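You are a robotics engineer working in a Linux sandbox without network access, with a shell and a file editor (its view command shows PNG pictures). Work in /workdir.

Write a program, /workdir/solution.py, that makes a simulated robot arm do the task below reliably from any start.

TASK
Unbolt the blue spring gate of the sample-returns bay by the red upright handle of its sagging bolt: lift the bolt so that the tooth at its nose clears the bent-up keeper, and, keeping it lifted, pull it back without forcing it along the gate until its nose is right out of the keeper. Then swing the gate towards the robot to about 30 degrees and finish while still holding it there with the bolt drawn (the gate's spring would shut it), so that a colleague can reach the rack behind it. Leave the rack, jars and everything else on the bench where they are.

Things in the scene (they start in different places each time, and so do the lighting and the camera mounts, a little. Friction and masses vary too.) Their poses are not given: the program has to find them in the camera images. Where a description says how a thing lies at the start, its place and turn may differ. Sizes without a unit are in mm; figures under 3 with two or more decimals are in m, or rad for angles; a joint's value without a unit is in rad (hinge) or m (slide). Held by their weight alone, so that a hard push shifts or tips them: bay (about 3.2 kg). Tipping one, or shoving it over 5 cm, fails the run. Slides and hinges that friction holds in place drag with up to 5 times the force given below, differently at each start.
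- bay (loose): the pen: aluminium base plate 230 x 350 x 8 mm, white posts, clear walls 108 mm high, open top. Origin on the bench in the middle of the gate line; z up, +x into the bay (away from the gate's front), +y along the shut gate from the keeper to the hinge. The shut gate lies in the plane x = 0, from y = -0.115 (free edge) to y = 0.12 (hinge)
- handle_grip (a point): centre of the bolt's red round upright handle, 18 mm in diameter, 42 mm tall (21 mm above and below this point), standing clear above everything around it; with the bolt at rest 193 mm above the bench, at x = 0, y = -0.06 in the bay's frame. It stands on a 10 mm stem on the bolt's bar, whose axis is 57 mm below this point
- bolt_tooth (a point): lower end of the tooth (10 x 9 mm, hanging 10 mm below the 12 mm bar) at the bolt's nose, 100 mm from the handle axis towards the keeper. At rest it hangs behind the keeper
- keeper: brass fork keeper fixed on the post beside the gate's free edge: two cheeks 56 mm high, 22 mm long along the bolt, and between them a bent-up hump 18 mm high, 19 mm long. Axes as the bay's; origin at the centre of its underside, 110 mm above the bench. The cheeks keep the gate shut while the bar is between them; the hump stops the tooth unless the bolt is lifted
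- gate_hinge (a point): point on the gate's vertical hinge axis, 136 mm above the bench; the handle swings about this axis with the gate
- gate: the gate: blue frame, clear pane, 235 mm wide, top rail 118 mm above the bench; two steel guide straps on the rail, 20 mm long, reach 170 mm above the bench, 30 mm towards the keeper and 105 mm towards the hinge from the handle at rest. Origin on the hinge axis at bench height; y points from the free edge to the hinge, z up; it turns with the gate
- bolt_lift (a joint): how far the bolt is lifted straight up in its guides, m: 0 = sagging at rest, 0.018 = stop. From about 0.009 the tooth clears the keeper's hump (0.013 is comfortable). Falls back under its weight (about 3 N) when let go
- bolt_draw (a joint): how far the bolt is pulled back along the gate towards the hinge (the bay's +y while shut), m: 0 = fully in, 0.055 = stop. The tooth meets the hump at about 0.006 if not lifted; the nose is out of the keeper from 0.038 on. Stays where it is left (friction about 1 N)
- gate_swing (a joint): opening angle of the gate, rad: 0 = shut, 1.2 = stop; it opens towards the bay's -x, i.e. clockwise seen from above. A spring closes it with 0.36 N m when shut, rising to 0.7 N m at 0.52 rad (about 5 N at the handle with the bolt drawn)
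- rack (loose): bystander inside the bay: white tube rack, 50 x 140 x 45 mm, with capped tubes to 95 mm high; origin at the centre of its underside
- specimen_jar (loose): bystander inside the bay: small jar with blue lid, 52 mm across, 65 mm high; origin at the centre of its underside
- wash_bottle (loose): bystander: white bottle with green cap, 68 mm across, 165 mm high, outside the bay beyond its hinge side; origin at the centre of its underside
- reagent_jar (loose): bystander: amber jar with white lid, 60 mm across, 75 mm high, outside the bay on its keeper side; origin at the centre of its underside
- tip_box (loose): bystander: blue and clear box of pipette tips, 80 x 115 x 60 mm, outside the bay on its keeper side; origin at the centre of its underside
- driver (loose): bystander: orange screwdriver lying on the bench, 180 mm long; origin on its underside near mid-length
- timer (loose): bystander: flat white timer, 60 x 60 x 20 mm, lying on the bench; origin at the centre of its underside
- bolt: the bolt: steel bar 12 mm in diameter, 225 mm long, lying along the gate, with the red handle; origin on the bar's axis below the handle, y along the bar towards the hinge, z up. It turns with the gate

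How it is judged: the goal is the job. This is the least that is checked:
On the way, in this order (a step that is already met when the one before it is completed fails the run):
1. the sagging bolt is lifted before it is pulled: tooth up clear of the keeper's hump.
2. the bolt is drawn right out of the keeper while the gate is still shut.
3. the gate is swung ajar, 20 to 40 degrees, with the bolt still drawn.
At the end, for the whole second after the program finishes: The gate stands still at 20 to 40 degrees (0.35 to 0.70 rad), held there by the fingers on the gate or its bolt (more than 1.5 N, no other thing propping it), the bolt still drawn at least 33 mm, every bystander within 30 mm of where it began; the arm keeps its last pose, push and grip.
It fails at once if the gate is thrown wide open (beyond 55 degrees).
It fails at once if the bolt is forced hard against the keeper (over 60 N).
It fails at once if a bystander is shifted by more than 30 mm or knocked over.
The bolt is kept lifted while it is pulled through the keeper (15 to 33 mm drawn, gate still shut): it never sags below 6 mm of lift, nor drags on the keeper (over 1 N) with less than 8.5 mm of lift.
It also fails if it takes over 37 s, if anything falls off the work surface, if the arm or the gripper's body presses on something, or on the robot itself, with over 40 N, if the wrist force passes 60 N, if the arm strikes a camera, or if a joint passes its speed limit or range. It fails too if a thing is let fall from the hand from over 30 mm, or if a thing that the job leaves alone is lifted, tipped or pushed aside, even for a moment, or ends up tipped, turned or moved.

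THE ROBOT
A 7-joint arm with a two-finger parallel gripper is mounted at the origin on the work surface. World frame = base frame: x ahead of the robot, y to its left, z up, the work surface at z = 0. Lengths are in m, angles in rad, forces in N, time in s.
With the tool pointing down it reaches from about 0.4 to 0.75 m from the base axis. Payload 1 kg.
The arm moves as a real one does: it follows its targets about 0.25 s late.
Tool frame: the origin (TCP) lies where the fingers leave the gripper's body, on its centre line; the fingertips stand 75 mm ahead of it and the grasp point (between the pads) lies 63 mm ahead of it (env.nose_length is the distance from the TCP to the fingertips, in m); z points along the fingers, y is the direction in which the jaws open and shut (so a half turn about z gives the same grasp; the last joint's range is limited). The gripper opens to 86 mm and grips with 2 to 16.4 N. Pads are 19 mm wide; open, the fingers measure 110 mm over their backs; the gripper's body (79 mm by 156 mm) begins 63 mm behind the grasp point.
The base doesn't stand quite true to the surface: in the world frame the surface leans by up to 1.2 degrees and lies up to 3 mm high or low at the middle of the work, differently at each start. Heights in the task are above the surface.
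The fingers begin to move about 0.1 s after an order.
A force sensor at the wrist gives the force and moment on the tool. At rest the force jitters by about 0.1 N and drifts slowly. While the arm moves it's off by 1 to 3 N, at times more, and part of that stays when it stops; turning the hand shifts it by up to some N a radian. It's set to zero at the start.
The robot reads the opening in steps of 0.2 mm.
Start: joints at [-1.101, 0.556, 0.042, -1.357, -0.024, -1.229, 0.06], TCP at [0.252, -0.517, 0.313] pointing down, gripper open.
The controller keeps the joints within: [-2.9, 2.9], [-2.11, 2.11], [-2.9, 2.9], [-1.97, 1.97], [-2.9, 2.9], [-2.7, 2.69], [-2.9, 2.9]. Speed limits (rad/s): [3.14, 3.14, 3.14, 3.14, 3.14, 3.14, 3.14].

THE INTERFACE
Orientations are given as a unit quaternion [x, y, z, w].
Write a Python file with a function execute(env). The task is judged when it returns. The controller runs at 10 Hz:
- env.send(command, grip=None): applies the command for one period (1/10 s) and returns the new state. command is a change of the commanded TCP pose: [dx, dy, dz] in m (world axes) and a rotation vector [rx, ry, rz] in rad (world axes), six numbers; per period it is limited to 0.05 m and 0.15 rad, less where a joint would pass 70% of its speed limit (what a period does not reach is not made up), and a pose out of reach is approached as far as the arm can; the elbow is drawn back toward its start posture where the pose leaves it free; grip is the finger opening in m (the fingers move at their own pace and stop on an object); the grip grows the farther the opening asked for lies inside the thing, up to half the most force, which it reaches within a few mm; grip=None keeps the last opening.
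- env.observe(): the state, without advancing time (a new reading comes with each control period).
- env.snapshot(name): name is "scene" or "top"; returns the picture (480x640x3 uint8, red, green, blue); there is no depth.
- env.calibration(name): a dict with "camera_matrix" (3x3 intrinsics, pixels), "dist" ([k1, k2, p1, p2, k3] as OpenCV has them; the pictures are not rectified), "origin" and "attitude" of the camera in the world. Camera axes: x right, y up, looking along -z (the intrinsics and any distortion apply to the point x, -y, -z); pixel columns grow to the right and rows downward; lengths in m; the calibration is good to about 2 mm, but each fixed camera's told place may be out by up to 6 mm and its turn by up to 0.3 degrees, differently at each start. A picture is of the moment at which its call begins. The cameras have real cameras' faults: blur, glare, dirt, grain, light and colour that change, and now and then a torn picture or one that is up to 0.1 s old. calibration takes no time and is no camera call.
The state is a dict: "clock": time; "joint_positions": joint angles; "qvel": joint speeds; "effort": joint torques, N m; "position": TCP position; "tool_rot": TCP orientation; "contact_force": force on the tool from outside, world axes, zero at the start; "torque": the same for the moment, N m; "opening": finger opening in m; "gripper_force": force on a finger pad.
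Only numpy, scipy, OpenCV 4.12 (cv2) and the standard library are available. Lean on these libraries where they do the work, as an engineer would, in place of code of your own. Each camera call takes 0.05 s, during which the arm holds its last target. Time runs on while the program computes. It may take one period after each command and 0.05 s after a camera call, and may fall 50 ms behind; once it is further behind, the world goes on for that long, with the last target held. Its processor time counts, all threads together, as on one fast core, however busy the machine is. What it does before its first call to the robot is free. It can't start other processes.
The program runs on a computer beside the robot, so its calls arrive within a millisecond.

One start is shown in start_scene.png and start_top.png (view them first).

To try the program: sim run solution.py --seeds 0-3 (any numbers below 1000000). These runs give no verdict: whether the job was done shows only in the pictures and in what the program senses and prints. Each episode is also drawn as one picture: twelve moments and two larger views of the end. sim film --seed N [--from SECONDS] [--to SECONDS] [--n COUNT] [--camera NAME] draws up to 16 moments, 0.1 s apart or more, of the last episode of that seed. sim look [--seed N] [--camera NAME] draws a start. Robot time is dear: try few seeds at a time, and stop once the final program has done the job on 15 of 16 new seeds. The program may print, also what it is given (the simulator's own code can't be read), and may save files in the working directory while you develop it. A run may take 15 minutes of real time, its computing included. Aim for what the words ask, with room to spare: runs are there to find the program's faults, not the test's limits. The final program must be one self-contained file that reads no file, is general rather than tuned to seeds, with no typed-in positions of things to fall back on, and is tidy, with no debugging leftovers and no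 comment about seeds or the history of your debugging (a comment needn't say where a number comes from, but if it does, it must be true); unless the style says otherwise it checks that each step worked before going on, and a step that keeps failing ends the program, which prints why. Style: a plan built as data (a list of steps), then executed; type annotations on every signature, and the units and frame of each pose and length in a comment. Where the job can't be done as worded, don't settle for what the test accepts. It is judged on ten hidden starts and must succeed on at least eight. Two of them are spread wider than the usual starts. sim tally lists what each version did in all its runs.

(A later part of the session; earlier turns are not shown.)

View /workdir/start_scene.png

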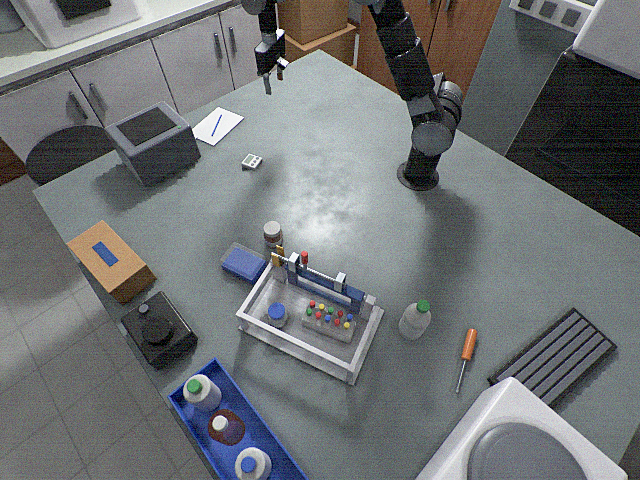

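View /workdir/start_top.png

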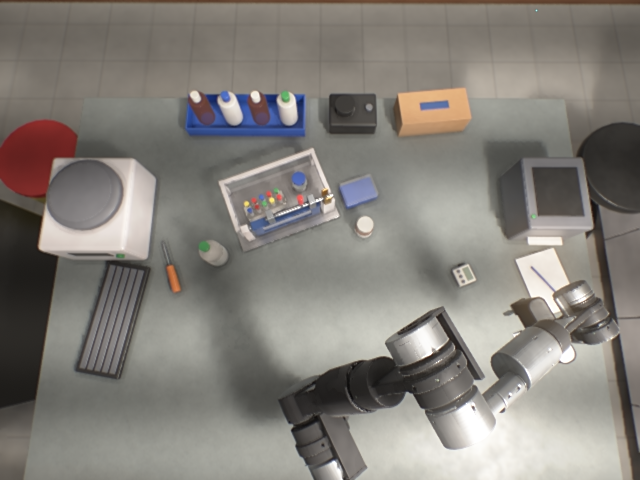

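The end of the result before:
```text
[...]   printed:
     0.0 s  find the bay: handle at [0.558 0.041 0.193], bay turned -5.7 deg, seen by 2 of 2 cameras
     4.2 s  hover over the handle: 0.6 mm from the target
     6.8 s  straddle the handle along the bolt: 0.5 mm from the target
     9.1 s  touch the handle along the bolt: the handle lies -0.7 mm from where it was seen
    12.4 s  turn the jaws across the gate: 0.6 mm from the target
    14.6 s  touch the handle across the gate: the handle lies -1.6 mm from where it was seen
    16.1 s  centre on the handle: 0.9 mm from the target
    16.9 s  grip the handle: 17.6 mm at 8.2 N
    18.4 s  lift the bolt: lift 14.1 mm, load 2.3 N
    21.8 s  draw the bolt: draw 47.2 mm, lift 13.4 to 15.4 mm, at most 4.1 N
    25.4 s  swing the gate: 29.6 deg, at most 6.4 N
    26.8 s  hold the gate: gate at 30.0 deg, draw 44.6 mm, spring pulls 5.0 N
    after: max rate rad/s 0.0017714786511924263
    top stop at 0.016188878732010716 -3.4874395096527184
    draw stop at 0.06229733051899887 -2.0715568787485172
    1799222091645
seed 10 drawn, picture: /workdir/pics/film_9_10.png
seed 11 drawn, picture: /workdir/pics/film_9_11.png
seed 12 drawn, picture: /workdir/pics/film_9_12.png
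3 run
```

```bash
cd /workdir; cat > pl2.py <<'E'
import pickle,sys,numpy as np
from scipy.spatial.transform import Rotation as R
d=pickle.load(open(sys.argv[1],'rb'));t0,t1,k=float(sys.argv[2]),float(sys.argv[3]),int(sys.argv[4])
f=lambda v,p=1:' '.join('%6.*f'%(p,x) for x in v)
B=R.from_rotvec([0,0,d['yaw']]);hin=d['h']+B.apply([0,.18,0])
for l in [l for l in d['log'] if t0<=l['clock']<=t1][::k]:
    r=R.from_quat(l['tool_rot']);p=l['position']+r.apply([0,0,.063]);x,y,z=B.inv().apply(p-hin);sw=np.arctan2(-x,-y)
    G=R.from_rotvec([0,0,d['yaw']-sw]).inv()
    print('%4.1f'%l['clock'],'lift,draw,sw',f([z*1e3,180-np.hypot(x,y)*1e3,np.degrees(sw)]),'|tilt',f(G.apply(r.apply([0,0,1]))[:2]*1e3,0),'|F',f(G.apply(l['contact_force'])),'|M',f(G.apply(l['torque'])*1e3,0),'|g %.1f %.1f'%(l['opening']*1e3,l['gripper_force']))
E
python3 pl2.py data/g_1799222091248.pkl 16 27 3; echo;  python3 pl2.py data/g_1799222091248.pkl 27.5 33 1; echo; python3 pl2.py data/g_1799222091645.pkl 16 27 3; python3 pl2.py data/g_1799222091645.pkl 27.8 33 1
```

View /workdir/pics/film_9_10.png

```text
16.0 lift,draw,sw   -0.2    0.0   -0.0 |tilt     -0     -0 |F    1.5   -0.7   -0.1 |M     49     48     12 |g 76.0 0.0
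16.3 lift,draw,sw   -0.1    0.0    0.1 |tilt     -0     -0 |F    1.4   -0.5   -0.4 |M     38     46     17 |g 47.5 0.0
16.6 lift,draw,sw    0.0    0.0    0.1 |tilt      0     -0 |F    2.1   -0.4   -0.6 |M     57    -50     15 |g 19.5 0.3
16.9 lift,draw,sw    0.0    0.0   -0.0 |tilt      2      0 |F    3.3   -0.8   -3.0 |M    -15   -199     17 |g 17.9 8.2
17.2 lift,draw,sw    1.0   -0.0    0.0 |tilt      1      0 |F    3.3   -0.6   -2.8 |M      7   -280    -13 |g 17.9 8.2
17.5 lift,draw,sw    3.0    0.0    0.1 |tilt     -2      0 |F    3.7   -0.3   -3.4 |M     68   -319    -38 |g 17.9 8.2
17.8 lift,draw,sw    7.4   -0.0    0.2 |tilt     -4      0 |F    3.6   -0.0   -3.3 |M     81   -337    -32 |g 17.6 8.2
18.1 lift,draw,sw   12.7   -0.0    0.2 |tilt     -1      0 |F    3.2   -0.3   -3.1 |M    128   -296    -38 |g 17.9 8.2
18.4 lift,draw,sw   14.1   -0.0    0.1 |tilt     -0      0 |F    3.5    0.0   -3.3 |M    140   -302    -30 |g 17.9 8.2
18.7 lift,draw,sw   14.2   -0.0    0.2 |tilt      0     -1 |F    3.6   -0.5   -3.5 |M     63   -341    -57 |g 17.9 8.2
19.0 lift,draw,sw   14.8    0.0    0.2 |tilt      1     -4 |F    3.3   -3.5   -3.4 |M   -458   -300    -51 |g 17.9 8.2
19.3 lift,draw,sw   15.0    4.5    0.5 |tilt     -1     -4 |F    1.3   -4.6   -2.2 |M   -748    -22    -84 |g 17.9 8.2
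19.6 lift,draw,sw   14.4   11.9    0.6 |tilt     -2     -2 |F   -0.1   -5.0   -2.7 |M   -804    292    -38 |g 17.6 8.2
19.9 lift,draw,sw   13.3   19.0    0.5 |tilt     -3     -2 |F   -0.9   -5.5   -2.6 |M   -828    490    -61 |g 17.6 8.2
20.2 lift,draw,sw   13.4   26.1    0.5 |tilt     -2     -1 |F   -1.1   -5.5   -2.6 |M   -818    576    -50 |g 17.9 8.2
20.5 lift,draw,sw   13.4   32.8    0.5 |tilt     -2     -1 |F   -0.6   -5.0   -2.6 |M   -835    560    -47 |g 17.9 8.2
20.8 lift,draw,sw   13.4   38.6    0.4 |tilt     -1     -1 |F   -0.6   -5.6   -3.6 |M   -805    547    -65 |g 17.9 8.2
21.1 lift,draw,sw   13.4   43.0    0.4 |tilt     -1     -1 |F   -1.0   -5.5   -2.5 |M   -790    507    -56 |g 17.9 8.2
21.4 lift,draw,sw   13.5   45.6    0.4 |tilt     -1     -1 |F   -0.9   -5.3   -3.3 |M   -777    493    -43 |g 17.9 8.2
21.7 lift,draw,sw   13.6   46.1    0.4 |tilt     -1     -1 |F   -1.2   -5.2   -3.2 |M   -778    546    -61 |g 17.9 8.2
22.0 lift,draw,sw   13.6   47.4    0.4 |tilt     -1      0 |F   -0.6   -5.7   -3.0 |M   -808    471    -22 |g 17.9 8.2
22.3 lift,draw,sw   12.0   49.1    0.5 |tilt      3      3 |F    2.5   -4.4   -2.1 |M   -655    -45    128 |g 17.9 8.2
22.6 lift,draw,sw   14.2   49.2    3.2 |tilt      4      4 |F    4.3   -1.9   -3.1 |M   -245   -424     19 |g 17.9 8.2
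22.9 lift,draw,sw   14.0   49.3    6.8 |tilt      3      4 |F    4.9    0.2   -2.7 |M    146   -575    -38 |g 17.9 8.2
23.2 lift,draw,sw   13.9   49.4   10.7 |tilt      2      4 |F    6.0    2.7   -3.0 |M    591   -623    -29 |g 17.9 8.2
23.5 lift,draw,sw   14.0   49.5   14.7 |tilt      2      5 |F    4.8    3.6   -2.6 |M    672   -634     -9 |g 17.9 8.2
23.8 lift,draw,sw   14.2   49.1   18.8 |tilt      2      4 |F    4.9    3.6   -3.0 |M    618   -576     76 |g 17.9 8.2
24.1 lift,draw,sw   14.3   48.5   22.6 |tilt      3      3 |F    5.7    3.2   -2.3 |M    581   -589    108 |g 17.9 8.2
24.4 lift,draw,sw   14.4   48.5   25.8 |tilt      3      4 |F    5.4    3.2   -2.5 |M    612   -596    130 |g 17.9 8.2
24.7 lift,draw,sw   14.5   48.4   28.2 |tilt      3      4 |F    5.4    3.4   -2.1 |M    626   -591    150 |g 17.9 8.2
25.0 lift,draw,sw   14.5   48.4   29.5 |tilt      4      4 |F    5.1    4.0   -2.8 |M    690   -556    167 |g 17.9 8.2
25.3 lift,draw,sw   14.6   47.4   29.9 |tilt      3      4 |F    5.1    3.7   -3.5 |M    650   -530    169 |g 17.9 8.2
25.6 lift,draw,sw   14.8   47.3   30.1 |tilt      4      3 |F    5.7    3.1   -3.2 |M    525   -586    124 |g 17.9 8.2
25.9 lift,draw,sw   14.8   47.3   30.1 |tilt      3      3 |F    5.6    3.1   -3.2 |M    549   -619    139 |g 17.9 8.2
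26.2 lift,draw,sw   14.8   47.3   30.1 |tilt      4      3 |F    5.5    3.1   -3.1 |M    522   -588    141 |g 17.9 8.2
26.5 lift,draw,sw   14.8   47.3   30.1 |tilt      4      3 |F    5.4    3.0   -3.1 |M    536   -592    128 |g 17.9 8.2
26.8 lift,draw,sw   14.8   47.3   30.1 |tilt      4      3 |F    5.4    3.1   -3.1 |M    550   -596    126 |g 17.9 8.2

27.5 lift,draw,sw   14.8   47.3   30.1 |tilt      4      3 |F    5.4    3.0   -3.1 |M    531   -594    130 |g 17.9 8.2
27.6 lift,draw,sw   14.8   47.3   30.1 |tilt      4      3 |F    5.4    3.2   -3.1 |M    547   -602    116 |g 17.9 8.2
27.7 lift,draw,sw   14.8   47.3   30.1 |tilt      4      3 |F    5.4    3.0   -3.1 |M    536   -586    132 |g 17.9 8.2
27.8 lift,draw,sw   14.8   47.3   30.1 |tilt      4      3 |F    5.5    3.1   -3.1 |M    530   -598    133 |g 17.9 8.2
27.9 lift,draw,sw   14.9   47.3   30.1 |tilt      4      3 |F    5.3    2.9   -3.4 |M    532   -574    125 |g 17.9 8.2
28.0 lift,draw,sw   15.2   47.3   30.1 |tilt      4      3 |F    5.2    3.0   -3.4 |M    512   -566    128 |g 17.9 8.2
28.1 lift,draw,sw   15.4   47.4   30.1 |tilt      4      3 |F    5.5    2.8   -3.5 |M    460   -570    140 |g 17.9 8.2
28.2 lift,draw,sw   15.5   47.3   30.1 |tilt      3      2 |F    5.4    3.0   -3.0 |M    554   -636    126 |g 17.9 8.2
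28.3 lift,draw,sw   15.9   47.3   30.1 |tilt      2      3 |F    5.6    3.5   -3.3 |M    616   -648    120 |g 17.9 8.2
28.4 lift,draw,sw   16.4   47.3   30.2 |tilt      2      3 |F    5.3    4.0   -3.4 |M    661   -659    115 |g 17.9 8.2
28.5 lift,draw,sw   16.9   47.3   30.3 |tilt      2      3 |F    5.7    4.6   -3.2 |M    719   -689    102 |g 17.9 8.2
28.6 lift,draw,sw   17.3   47.1   30.4 |tilt      1      2 |F    5.8    4.3   -3.3 |M    721   -673     95 |g 17.9 8.2
28.7 lift,draw,sw   17.6   46.2   30.7 |tilt     -1      0 |F    4.8    3.5   -3.7 |M    594   -621     94 |g 17.9 8.2
28.8 lift,draw,sw   18.1   45.8   30.7 |tilt     -1     -0 |F    5.1    3.5   -3.5 |M    610   -640    135 |g 17.9 8.2
28.9 lift,draw,sw   18.6   45.8   30.7 |tilt     -1     -0 |F    5.4    3.8   -3.3 |M    653   -662    125 |g 17.9 8.2
29.0 lift,draw,sw   19.1   45.8   30.9 |tilt     -1     -0 |F    5.4    3.9   -5.5 |M    654   -707    123 |g 17.9 8.2
29.1 lift,draw,sw   19.1   45.3   31.1 |tilt     -3     -2 |F    5.4    3.5   -5.9 |M    640   -682    103 |g 17.6 8.2
29.2 lift,draw,sw   19.1   44.7   31.2 |tilt     -5     -4 |F    5.0    2.4   -6.2 |M    552   -633     93 |g 17.6 8.2
29.3 lift,draw,sw   19.2   44.3   31.2 |tilt     -4     -5 |F    4.9    2.0   -6.4 |M    455   -610    138 |g 17.6 8.2
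29.4 lift,draw,sw   19.2   44.4   31.0 |tilt     -4     -5 |F    5.2    1.5   -7.9 |M    324   -619    117 |g 17.6 8.2
29.5 lift,draw,sw   19.3   44.5   30.9 |tilt     -4     -5 |F    5.0    0.8   -9.8 |M    144   -609     96 |g 17.6 8.2
29.6 lift,draw,sw   19.3   45.1   30.8 |tilt     -4     -5 |F    5.0   -0.5  -12.2 |M     25   -541    102 |g 17.6 8.2
29.7 lift,draw,sw   19.4   47.1   30.9 |tilt     -4     -2 |F    3.8   -0.0  -13.8 |M     98   -441    101 |g 17.6 8.2
29.8 lift,draw,sw   19.6   49.2   30.5 |tilt     -2     -0 |F    3.6    0.4  -12.3 |M    172   -370    110 |g 17.6 8.2
29.9 lift,draw,sw   19.7   50.2   30.0 |tilt     -1      0 |F    3.7    0.6  -11.9 |M    148   -350    110 |g 17.9 8.2
30.0 lift,draw,sw   19.8   51.0   29.6 |tilt      1      1 |F    4.0    0.1  -10.4 |M    103   -358    117 |g 17.9 8.2
30.1 lift,draw,sw   19.8   51.6   29.3 |tilt      2      0 |F    4.1   -0.6  -10.3 |M    -35   -381    106 |g 17.9 8.3
30.2 lift,draw,sw   19.8   52.1   29.2 |tilt      3     -1 |F    4.5   -1.2   -9.6 |M   -194   -390    107 |g 17.9 8.3
30.3 lift,draw,sw   19.8   53.7   29.4 |tilt      2     -1 |F    4.7   -1.0   -8.7 |M   -218   -376    114 |g 17.9 8.3
30.4 lift,draw,sw   19.8   55.9   29.7 |tilt      1      0 |F    3.5   -1.2   -8.5 |M   -170   -358    109 |g 17.9 8.3
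30.5 lift,draw,sw   19.7   57.5   29.9 |tilt      1      1 |F    3.9   -0.7   -7.2 |M   -170   -345    122 |g 17.9 8.2
30.6 lift,draw,sw   19.7   58.3   29.9 |tilt      1      0 |F    4.1   -1.1   -7.0 |M   -207   -362    104 |g 17.9 8.3
30.7 lift,draw,sw   19.7   58.6   29.7 |tilt      2     -1 |F    4.1   -1.8   -6.2 |M   -308   -409     84 |g 17.9 8.3
30.8 lift,draw,sw   19.7   59.4   29.7 |tilt      1     -1 |F    4.3   -2.3   -5.4 |M   -342   -400     96 |g 17.9 8.2
30.9 lift,draw,sw   19.7   60.9   29.8 |tilt      1     -0 |F    4.1   -2.1   -5.4 |M   -346   -403    103 |g 17.9 8.2
31.0 lift,draw,sw   19.7   62.4   29.9 |tilt      1      0 |F    3.5   -1.9   -4.6 |M   -317   -397     94 |g 17.9 8.2

16.1 lift,draw,sw   -0.7    0.2    0.2 |tilt      0     -0 |F    0.3   -0.0    1.0 |M     -9     30    -14 |g 76.0 0.0
16.4 lift,draw,sw   -0.6    0.1    0.3 |tilt     -0     -0 |F    0.6    0.0    1.3 |M      8     23     -9 |g 47.5 0.0
16.6 lift,draw,sw   -0.3    0.0    0.2 |tilt      2      0 |F    1.4    0.2    0.1 |M    -11   -167    -10 |g 19.5 0.5
16.9 lift,draw,sw   -0.3    0.0   -0.0 |tilt      2      0 |F    1.4   -0.5    0.3 |M    -60   -107     -1 |g 17.9 8.2
17.2 lift,draw,sw   -0.2    0.0    0.0 |tilt      1      0 |F    2.1   -0.5   -1.1 |M    -50   -322      8 |g 17.9 8.2
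17.6 lift,draw,sw    2.1    0.0    0.0 |tilt     -2     -0 |F    2.8   -0.3   -1.4 |M    -19   -472    -13 |g 17.9 8.2
17.9 lift,draw,sw    8.0    0.0    0.2 |tilt     -2     -0 |F    1.5   -0.7   -2.0 |M      3   -463    -19 |g 17.9 8.2
18.1 lift,draw,sw   12.8    0.1    0.2 |tilt     -0      0 |F    2.5   -0.4   -1.5 |M     15   -433    -21 |g 17.9 8.2
18.4 lift,draw,sw   14.1    0.1    0.1 |tilt      0      0 |F    2.4    0.3   -1.3 |M     46   -434    -15 |g 17.9 8.2
18.8 lift,draw,sw   14.2    0.1    0.2 |tilt      0     -1 |F    2.6   -0.2   -1.1 |M    -40   -450    -18 |g 17.9 8.2
19.1 lift,draw,sw   14.9    1.5    0.1 |tilt      1     -2 |F    2.5   -1.9   -1.1 |M   -332   -369     -5 |g 17.9 8.2
19.4 lift,draw,sw   15.3    7.2    0.1 |tilt      3     -0 |F    2.6   -1.3   -0.3 |M   -338   -294    -13 |g 17.9 8.2
19.6 lift,draw,sw   13.4   13.2    0.1 |tilt      1     -0 |F    2.1   -2.4   -0.5 |M   -306   -289      9 |g 17.9 8.2
19.9 lift,draw,sw   13.8   19.7    0.1 |tilt      0     -0 |F    2.2   -2.2   -1.2 |M   -311   -351    -13 |g 17.9 8.2
20.2 lift,draw,sw   13.8   26.4    0.1 |tilt      0     -0 |F    3.3   -2.1   -0.4 |M   -322   -296    -20 |g 17.9 8.2
20.6 lift,draw,sw   13.8   33.5    0.2 |tilt     -0      0 |F    2.5   -1.6   -1.1 |M   -351   -363    -19 |g 17.9 8.2
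20.9 lift,draw,sw   13.7   39.9    0.2 |tilt     -0      1 |F    2.2   -2.1   -1.2 |M   -310   -378      5 |g 17.9 8.2
21.1 lift,draw,sw   13.7   44.1    0.2 |tilt     -0      0 |F    1.9   -2.0   -1.1 |M   -310   -368    -10 |g 17.9 8.2
21.4 lift,draw,sw   13.7   46.5    0.2 |tilt     -0      0 |F    2.4   -1.8   -1.1 |M   -316   -382     -7 |g 17.9 8.2
21.8 lift,draw,sw   13.7   47.2    0.2 |tilt     -0      0 |F    2.3   -2.3   -1.2 |M   -291   -390     -2 |g 17.9 8.2
22.1 lift,draw,sw   13.8   48.2    0.2 |tilt      0      0 |F    2.9   -1.9   -1.3 |M   -302   -436     -2 |g 17.9 8.2
22.4 lift,draw,sw   12.9   48.8    0.9 |tilt      1      1 |F    2.8   -1.2   -0.0 |M   -105   -522     69 |g 17.9 8.2
22.6 lift,draw,sw   13.6   48.7    3.6 |tilt      0      2 |F    4.0    1.3   -1.9 |M    233   -633      9 |g 17.9 8.2
22.9 lift,draw,sw   14.3   47.6    6.8 |tilt      1      1 |F    4.6    1.8   -0.9 |M    336   -694     13 |g 17.9 8.2
23.2 lift,draw,sw   13.8   46.8   10.5 |tilt      1      0 |F    4.5    2.7   -1.0 |M    328   -736     15 |g 17.9 8.2
23.6 lift,draw,sw   13.9   46.7   14.6 |tilt      1     -0 |F    5.3    2.3   -1.8 |M    318   -848     24 |g 17.9 8.2
23.9 lift,draw,sw   13.9   46.6   18.7 |tilt      1     -0 |F    5.3    1.7   -1.7 |M    333   -892     -8 |g 17.9 8.2
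24.1 lift,draw,sw   13.9   46.5   22.5 |tilt      1     -0 |F    4.7    1.8   -0.9 |M    317   -951    -19 |g 17.9 8.2
24.4 lift,draw,sw   14.0   46.1   25.7 |tilt      2     -1 |F    5.6    1.7   -1.1 |M    346   -930     24 |g 17.9 8.2
24.8 lift,draw,sw   14.1   45.8   28.1 |tilt      2     -1 |F    5.3    2.2   -0.1 |M    327   -953     13 |g 17.9 8.2
25.1 lift,draw,sw   14.1   45.6   29.3 |tilt      2     -1 |F    5.7    1.6   -1.4 |M    363   -936     32 |g 17.9 8.2
25.4 lift,draw,sw   14.2   44.8   29.6 |tilt      2     -1 |F    5.6    1.2   -1.7 |M    363   -944     84 |g 17.9 8.2
25.6 lift,draw,sw   14.3   44.5   29.9 |tilt      2     -2 |F    5.3    1.1   -0.8 |M    223   -972     45 |g 17.9 8.2
25.9 lift,draw,sw   14.4   44.6   30.0 |tilt      2     -2 |F    5.2    0.9   -1.0 |M    213  -1006     25 |g 17.9 8.2
26.2 lift,draw,sw   14.3   44.6   30.0 |tilt      2     -2 |F    5.2    0.8   -0.9 |M    218   -965     23 |g 17.9 8.2
26.6 lift,draw,sw   14.4   44.6   30.0 |tilt      2     -2 |F    5.2    0.8   -0.8 |M    200   -983     32 |g 17.9 8.2
26.9 lift,draw,sw   14.4   44.6   30.0 |tilt      2     -2 |F    5.2    0.9   -0.8 |M    213   -973     41 |g 17.9 8.2
27.9 lift,draw,sw   14.4   44.6   30.0 |tilt      2     -2 |F    5.2    1.0   -0.8 |M    225   -979     24 |g 17.9 8.2
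27.9 lift,draw,sw   14.4   44.5   30.0 |tilt      2     -2 |F    5.2    1.0   -0.9 |M    209   -967     22 |g 17.9 8.2
28.1 lift,draw,sw   14.4   44.6   30.0 |tilt      2     -2 |F    5.3    1.0   -1.0 |M    201   -988     18 |g 17.9 8.2
28.1 lift,draw,sw   14.4   44.6   30.0 |tilt      2     -2 |F    5.2    1.1   -1.3 |M    195   -974     14 |g 17.9 8.2
28.2 lift,draw,sw   14.7   44.6   30.0 |tilt      2     -2 |F    5.0    0.8   -1.0 |M    187   -940     20 |g 17.9 8.2
28.4 lift,draw,sw   15.0   44.6   30.0 |tilt      2     -2 |F    5.3    0.1   -0.9 |M     73   -937     16 |g 17.9 8.2
28.4 lift,draw,sw   15.2   44.6   30.0 |tilt      2     -2 |F    5.7    0.3   -1.0 |M     98  -1010      8 |g 17.9 8.2
28.6 lift,draw,sw   15.7   44.6   30.1 |tilt      1     -2 |F    5.6    0.3   -1.0 |M    153  -1013      4 |g 17.9 8.2
28.6 lift,draw,sw   16.1   44.6   30.1 |tilt      1     -2 |F    5.9    1.2   -2.0 |M    192  -1023    -31 |g 17.9 8.2
28.8 lift,draw,sw   16.2   44.6   30.3 |tilt      0     -2 |F    6.2    1.7   -3.3 |M    273  -1084    -26 |g 17.9 8.2
28.9 lift,draw,sw   16.2   44.4   30.5 |tilt     -1     -3 |F    6.3    1.9   -4.4 |M    338  -1108    -69 |g 17.9 8.2
28.9 lift,draw,sw   16.2   44.0   30.7 |tilt     -2     -4 |F    6.1    1.6   -5.9 |M    308  -1094    -55 |g 17.9 8.2
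29.1 lift,draw,sw   16.2   43.9   30.7 |tilt     -2     -4 |F    6.0    1.6   -5.4 |M    272  -1070    -59 |g 17.9 8.2
29.1 lift,draw,sw   16.2   44.0   30.7 |tilt     -2     -4 |F    6.2    1.4   -5.3 |M    234  -1084    -70 |g 17.9 8.2
29.2 lift,draw,sw   16.2   44.0   30.7 |tilt     -2     -5 |F    6.1    0.9   -5.1 |M    157  -1067    -45 |g 17.9 8.2
29.4 lift,draw,sw   16.2   44.0   30.7 |tilt     -2     -5 |F    6.3    0.6   -4.8 |M     92  -1077    -37 |g 17.9 8.2
29.4 lift,draw,sw   16.2   44.0   30.7 |tilt     -2     -6 |F    6.0   -0.1   -4.5 |M     27  -1103    -37 |g 17.9 8.2
29.6 lift,draw,sw   16.2   44.0   30.8 |tilt     -2     -6 |F    5.9   -0.5   -4.9 |M    -61  -1105    -47 |g 17.9 8.2
29.6 lift,draw,sw   16.2   44.5   30.9 |tilt     -2     -6 |F    5.7   -0.8   -6.5 |M    -78  -1030    -15 |g 17.9 8.2
29.8 lift,draw,sw   16.2   46.0   31.1 |tilt     -3     -5 |F    5.3   -0.9   -6.3 |M    -31   -892     35 |g 17.9 8.2
29.9 lift,draw,sw   16.2   48.1   30.9 |tilt     -3     -5 |F    4.4   -1.4   -5.0 |M   -161   -776    114 |g 17.9 8.2
29.9 lift,draw,sw   16.2   51.2   30.5 |tilt     -1     -3 |F    4.9   -1.9   -4.8 |M   -158   -765    115 |g 17.9 8.2
30.1 lift,draw,sw   16.2   53.5   30.2 |tilt     -1     -1 |F    4.3   -1.1   -4.1 |M   -155   -703     91 |g 17.9 8.2
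30.1 lift,draw,sw   16.2   54.6   29.9 |tilt     -0     -1 |F    3.9   -1.8   -3.3 |M   -233   -725    129 |g 17.9 8.2
30.2 lift,draw,sw   16.2   55.9   29.7 |tilt      0     -1 |F    4.3   -1.9   -3.7 |M   -238   -767     80 |g 17.9 8.2
30.4 lift,draw,sw   16.2   57.2   29.6 |tilt      1     -0 |F    4.6   -2.4   -2.7 |M   -236   -761    111 |g 17.9 8.2
30.4 lift,draw,sw   16.2   58.7   29.6 |tilt      1      0 |F    4.5   -2.1   -2.6 |M   -251   -811     89 |g 17.9 8.2
30.6 lift,draw,sw   16.2   60.0   29.7 |tilt      1      0 |F    4.7   -2.3   -2.5 |M   -237   -843     83 |g 17.9 8.2
30.6 lift,draw,sw   16.2   61.2   29.8 |tilt      1      0 |F    4.8   -2.2   -1.7 |M   -249   -865     73 |g 17.9 8.2
30.8 lift,draw,sw   16.2   62.3   29.9 |tilt      1      0 |F    4.7   -1.9   -1.4 |M   -260   -880     60 |g 17.9 8.2
```

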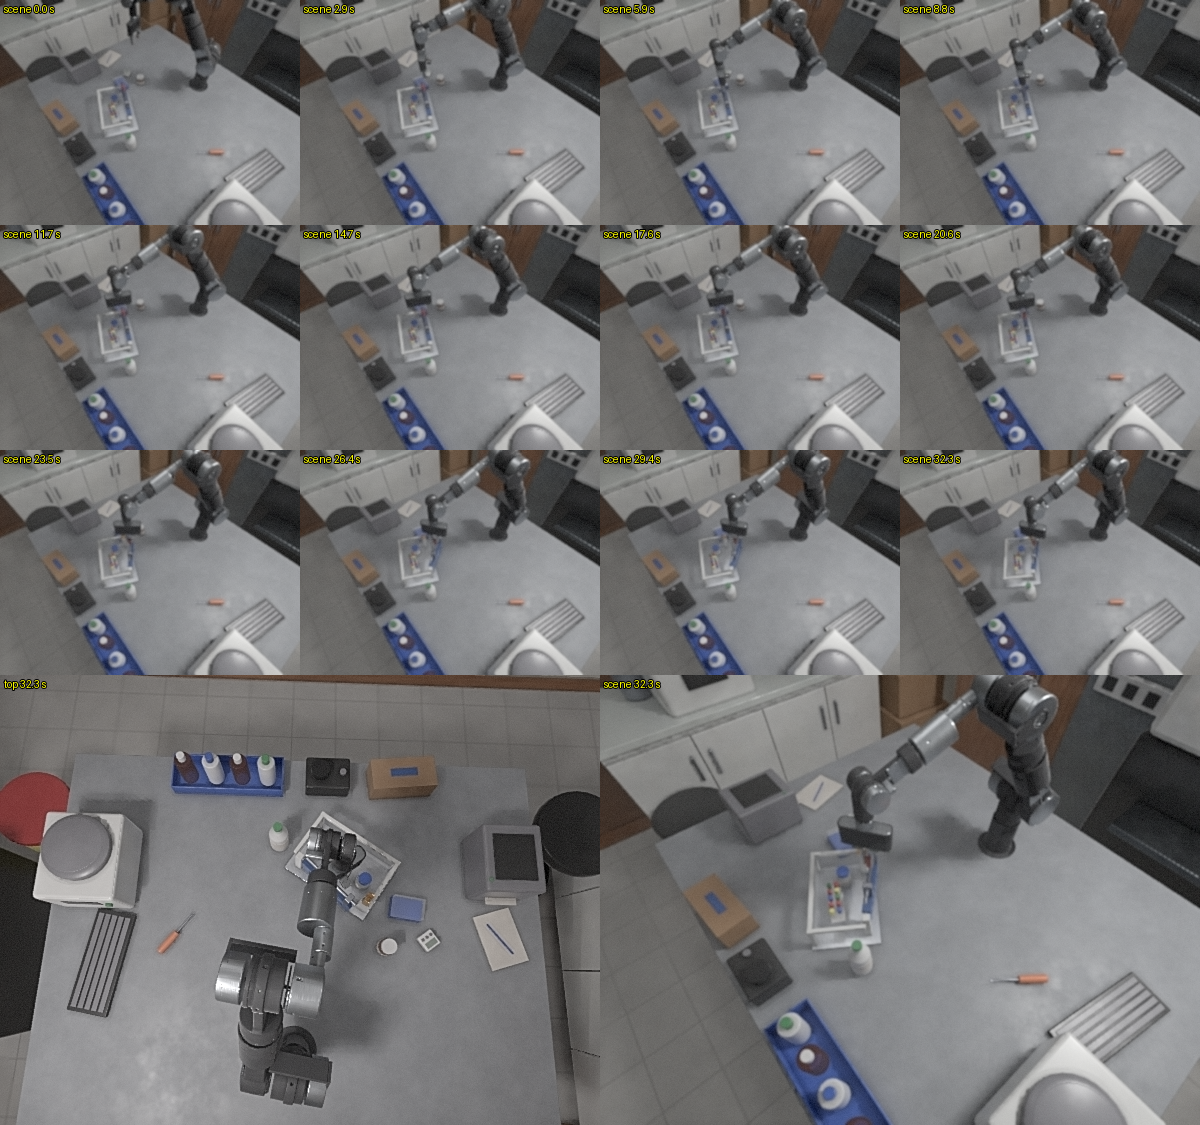

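```bash
cd /workdir; sim film --seed 10 --from 21 --to 32 --n 12 --camera top; sim film --seed 12 --from 21 --to 32 --n 12 --camera top
```

```text
picture: /workdir/pics/part_0_10.png
picture: /workdir/pics/part_1_12.png
```

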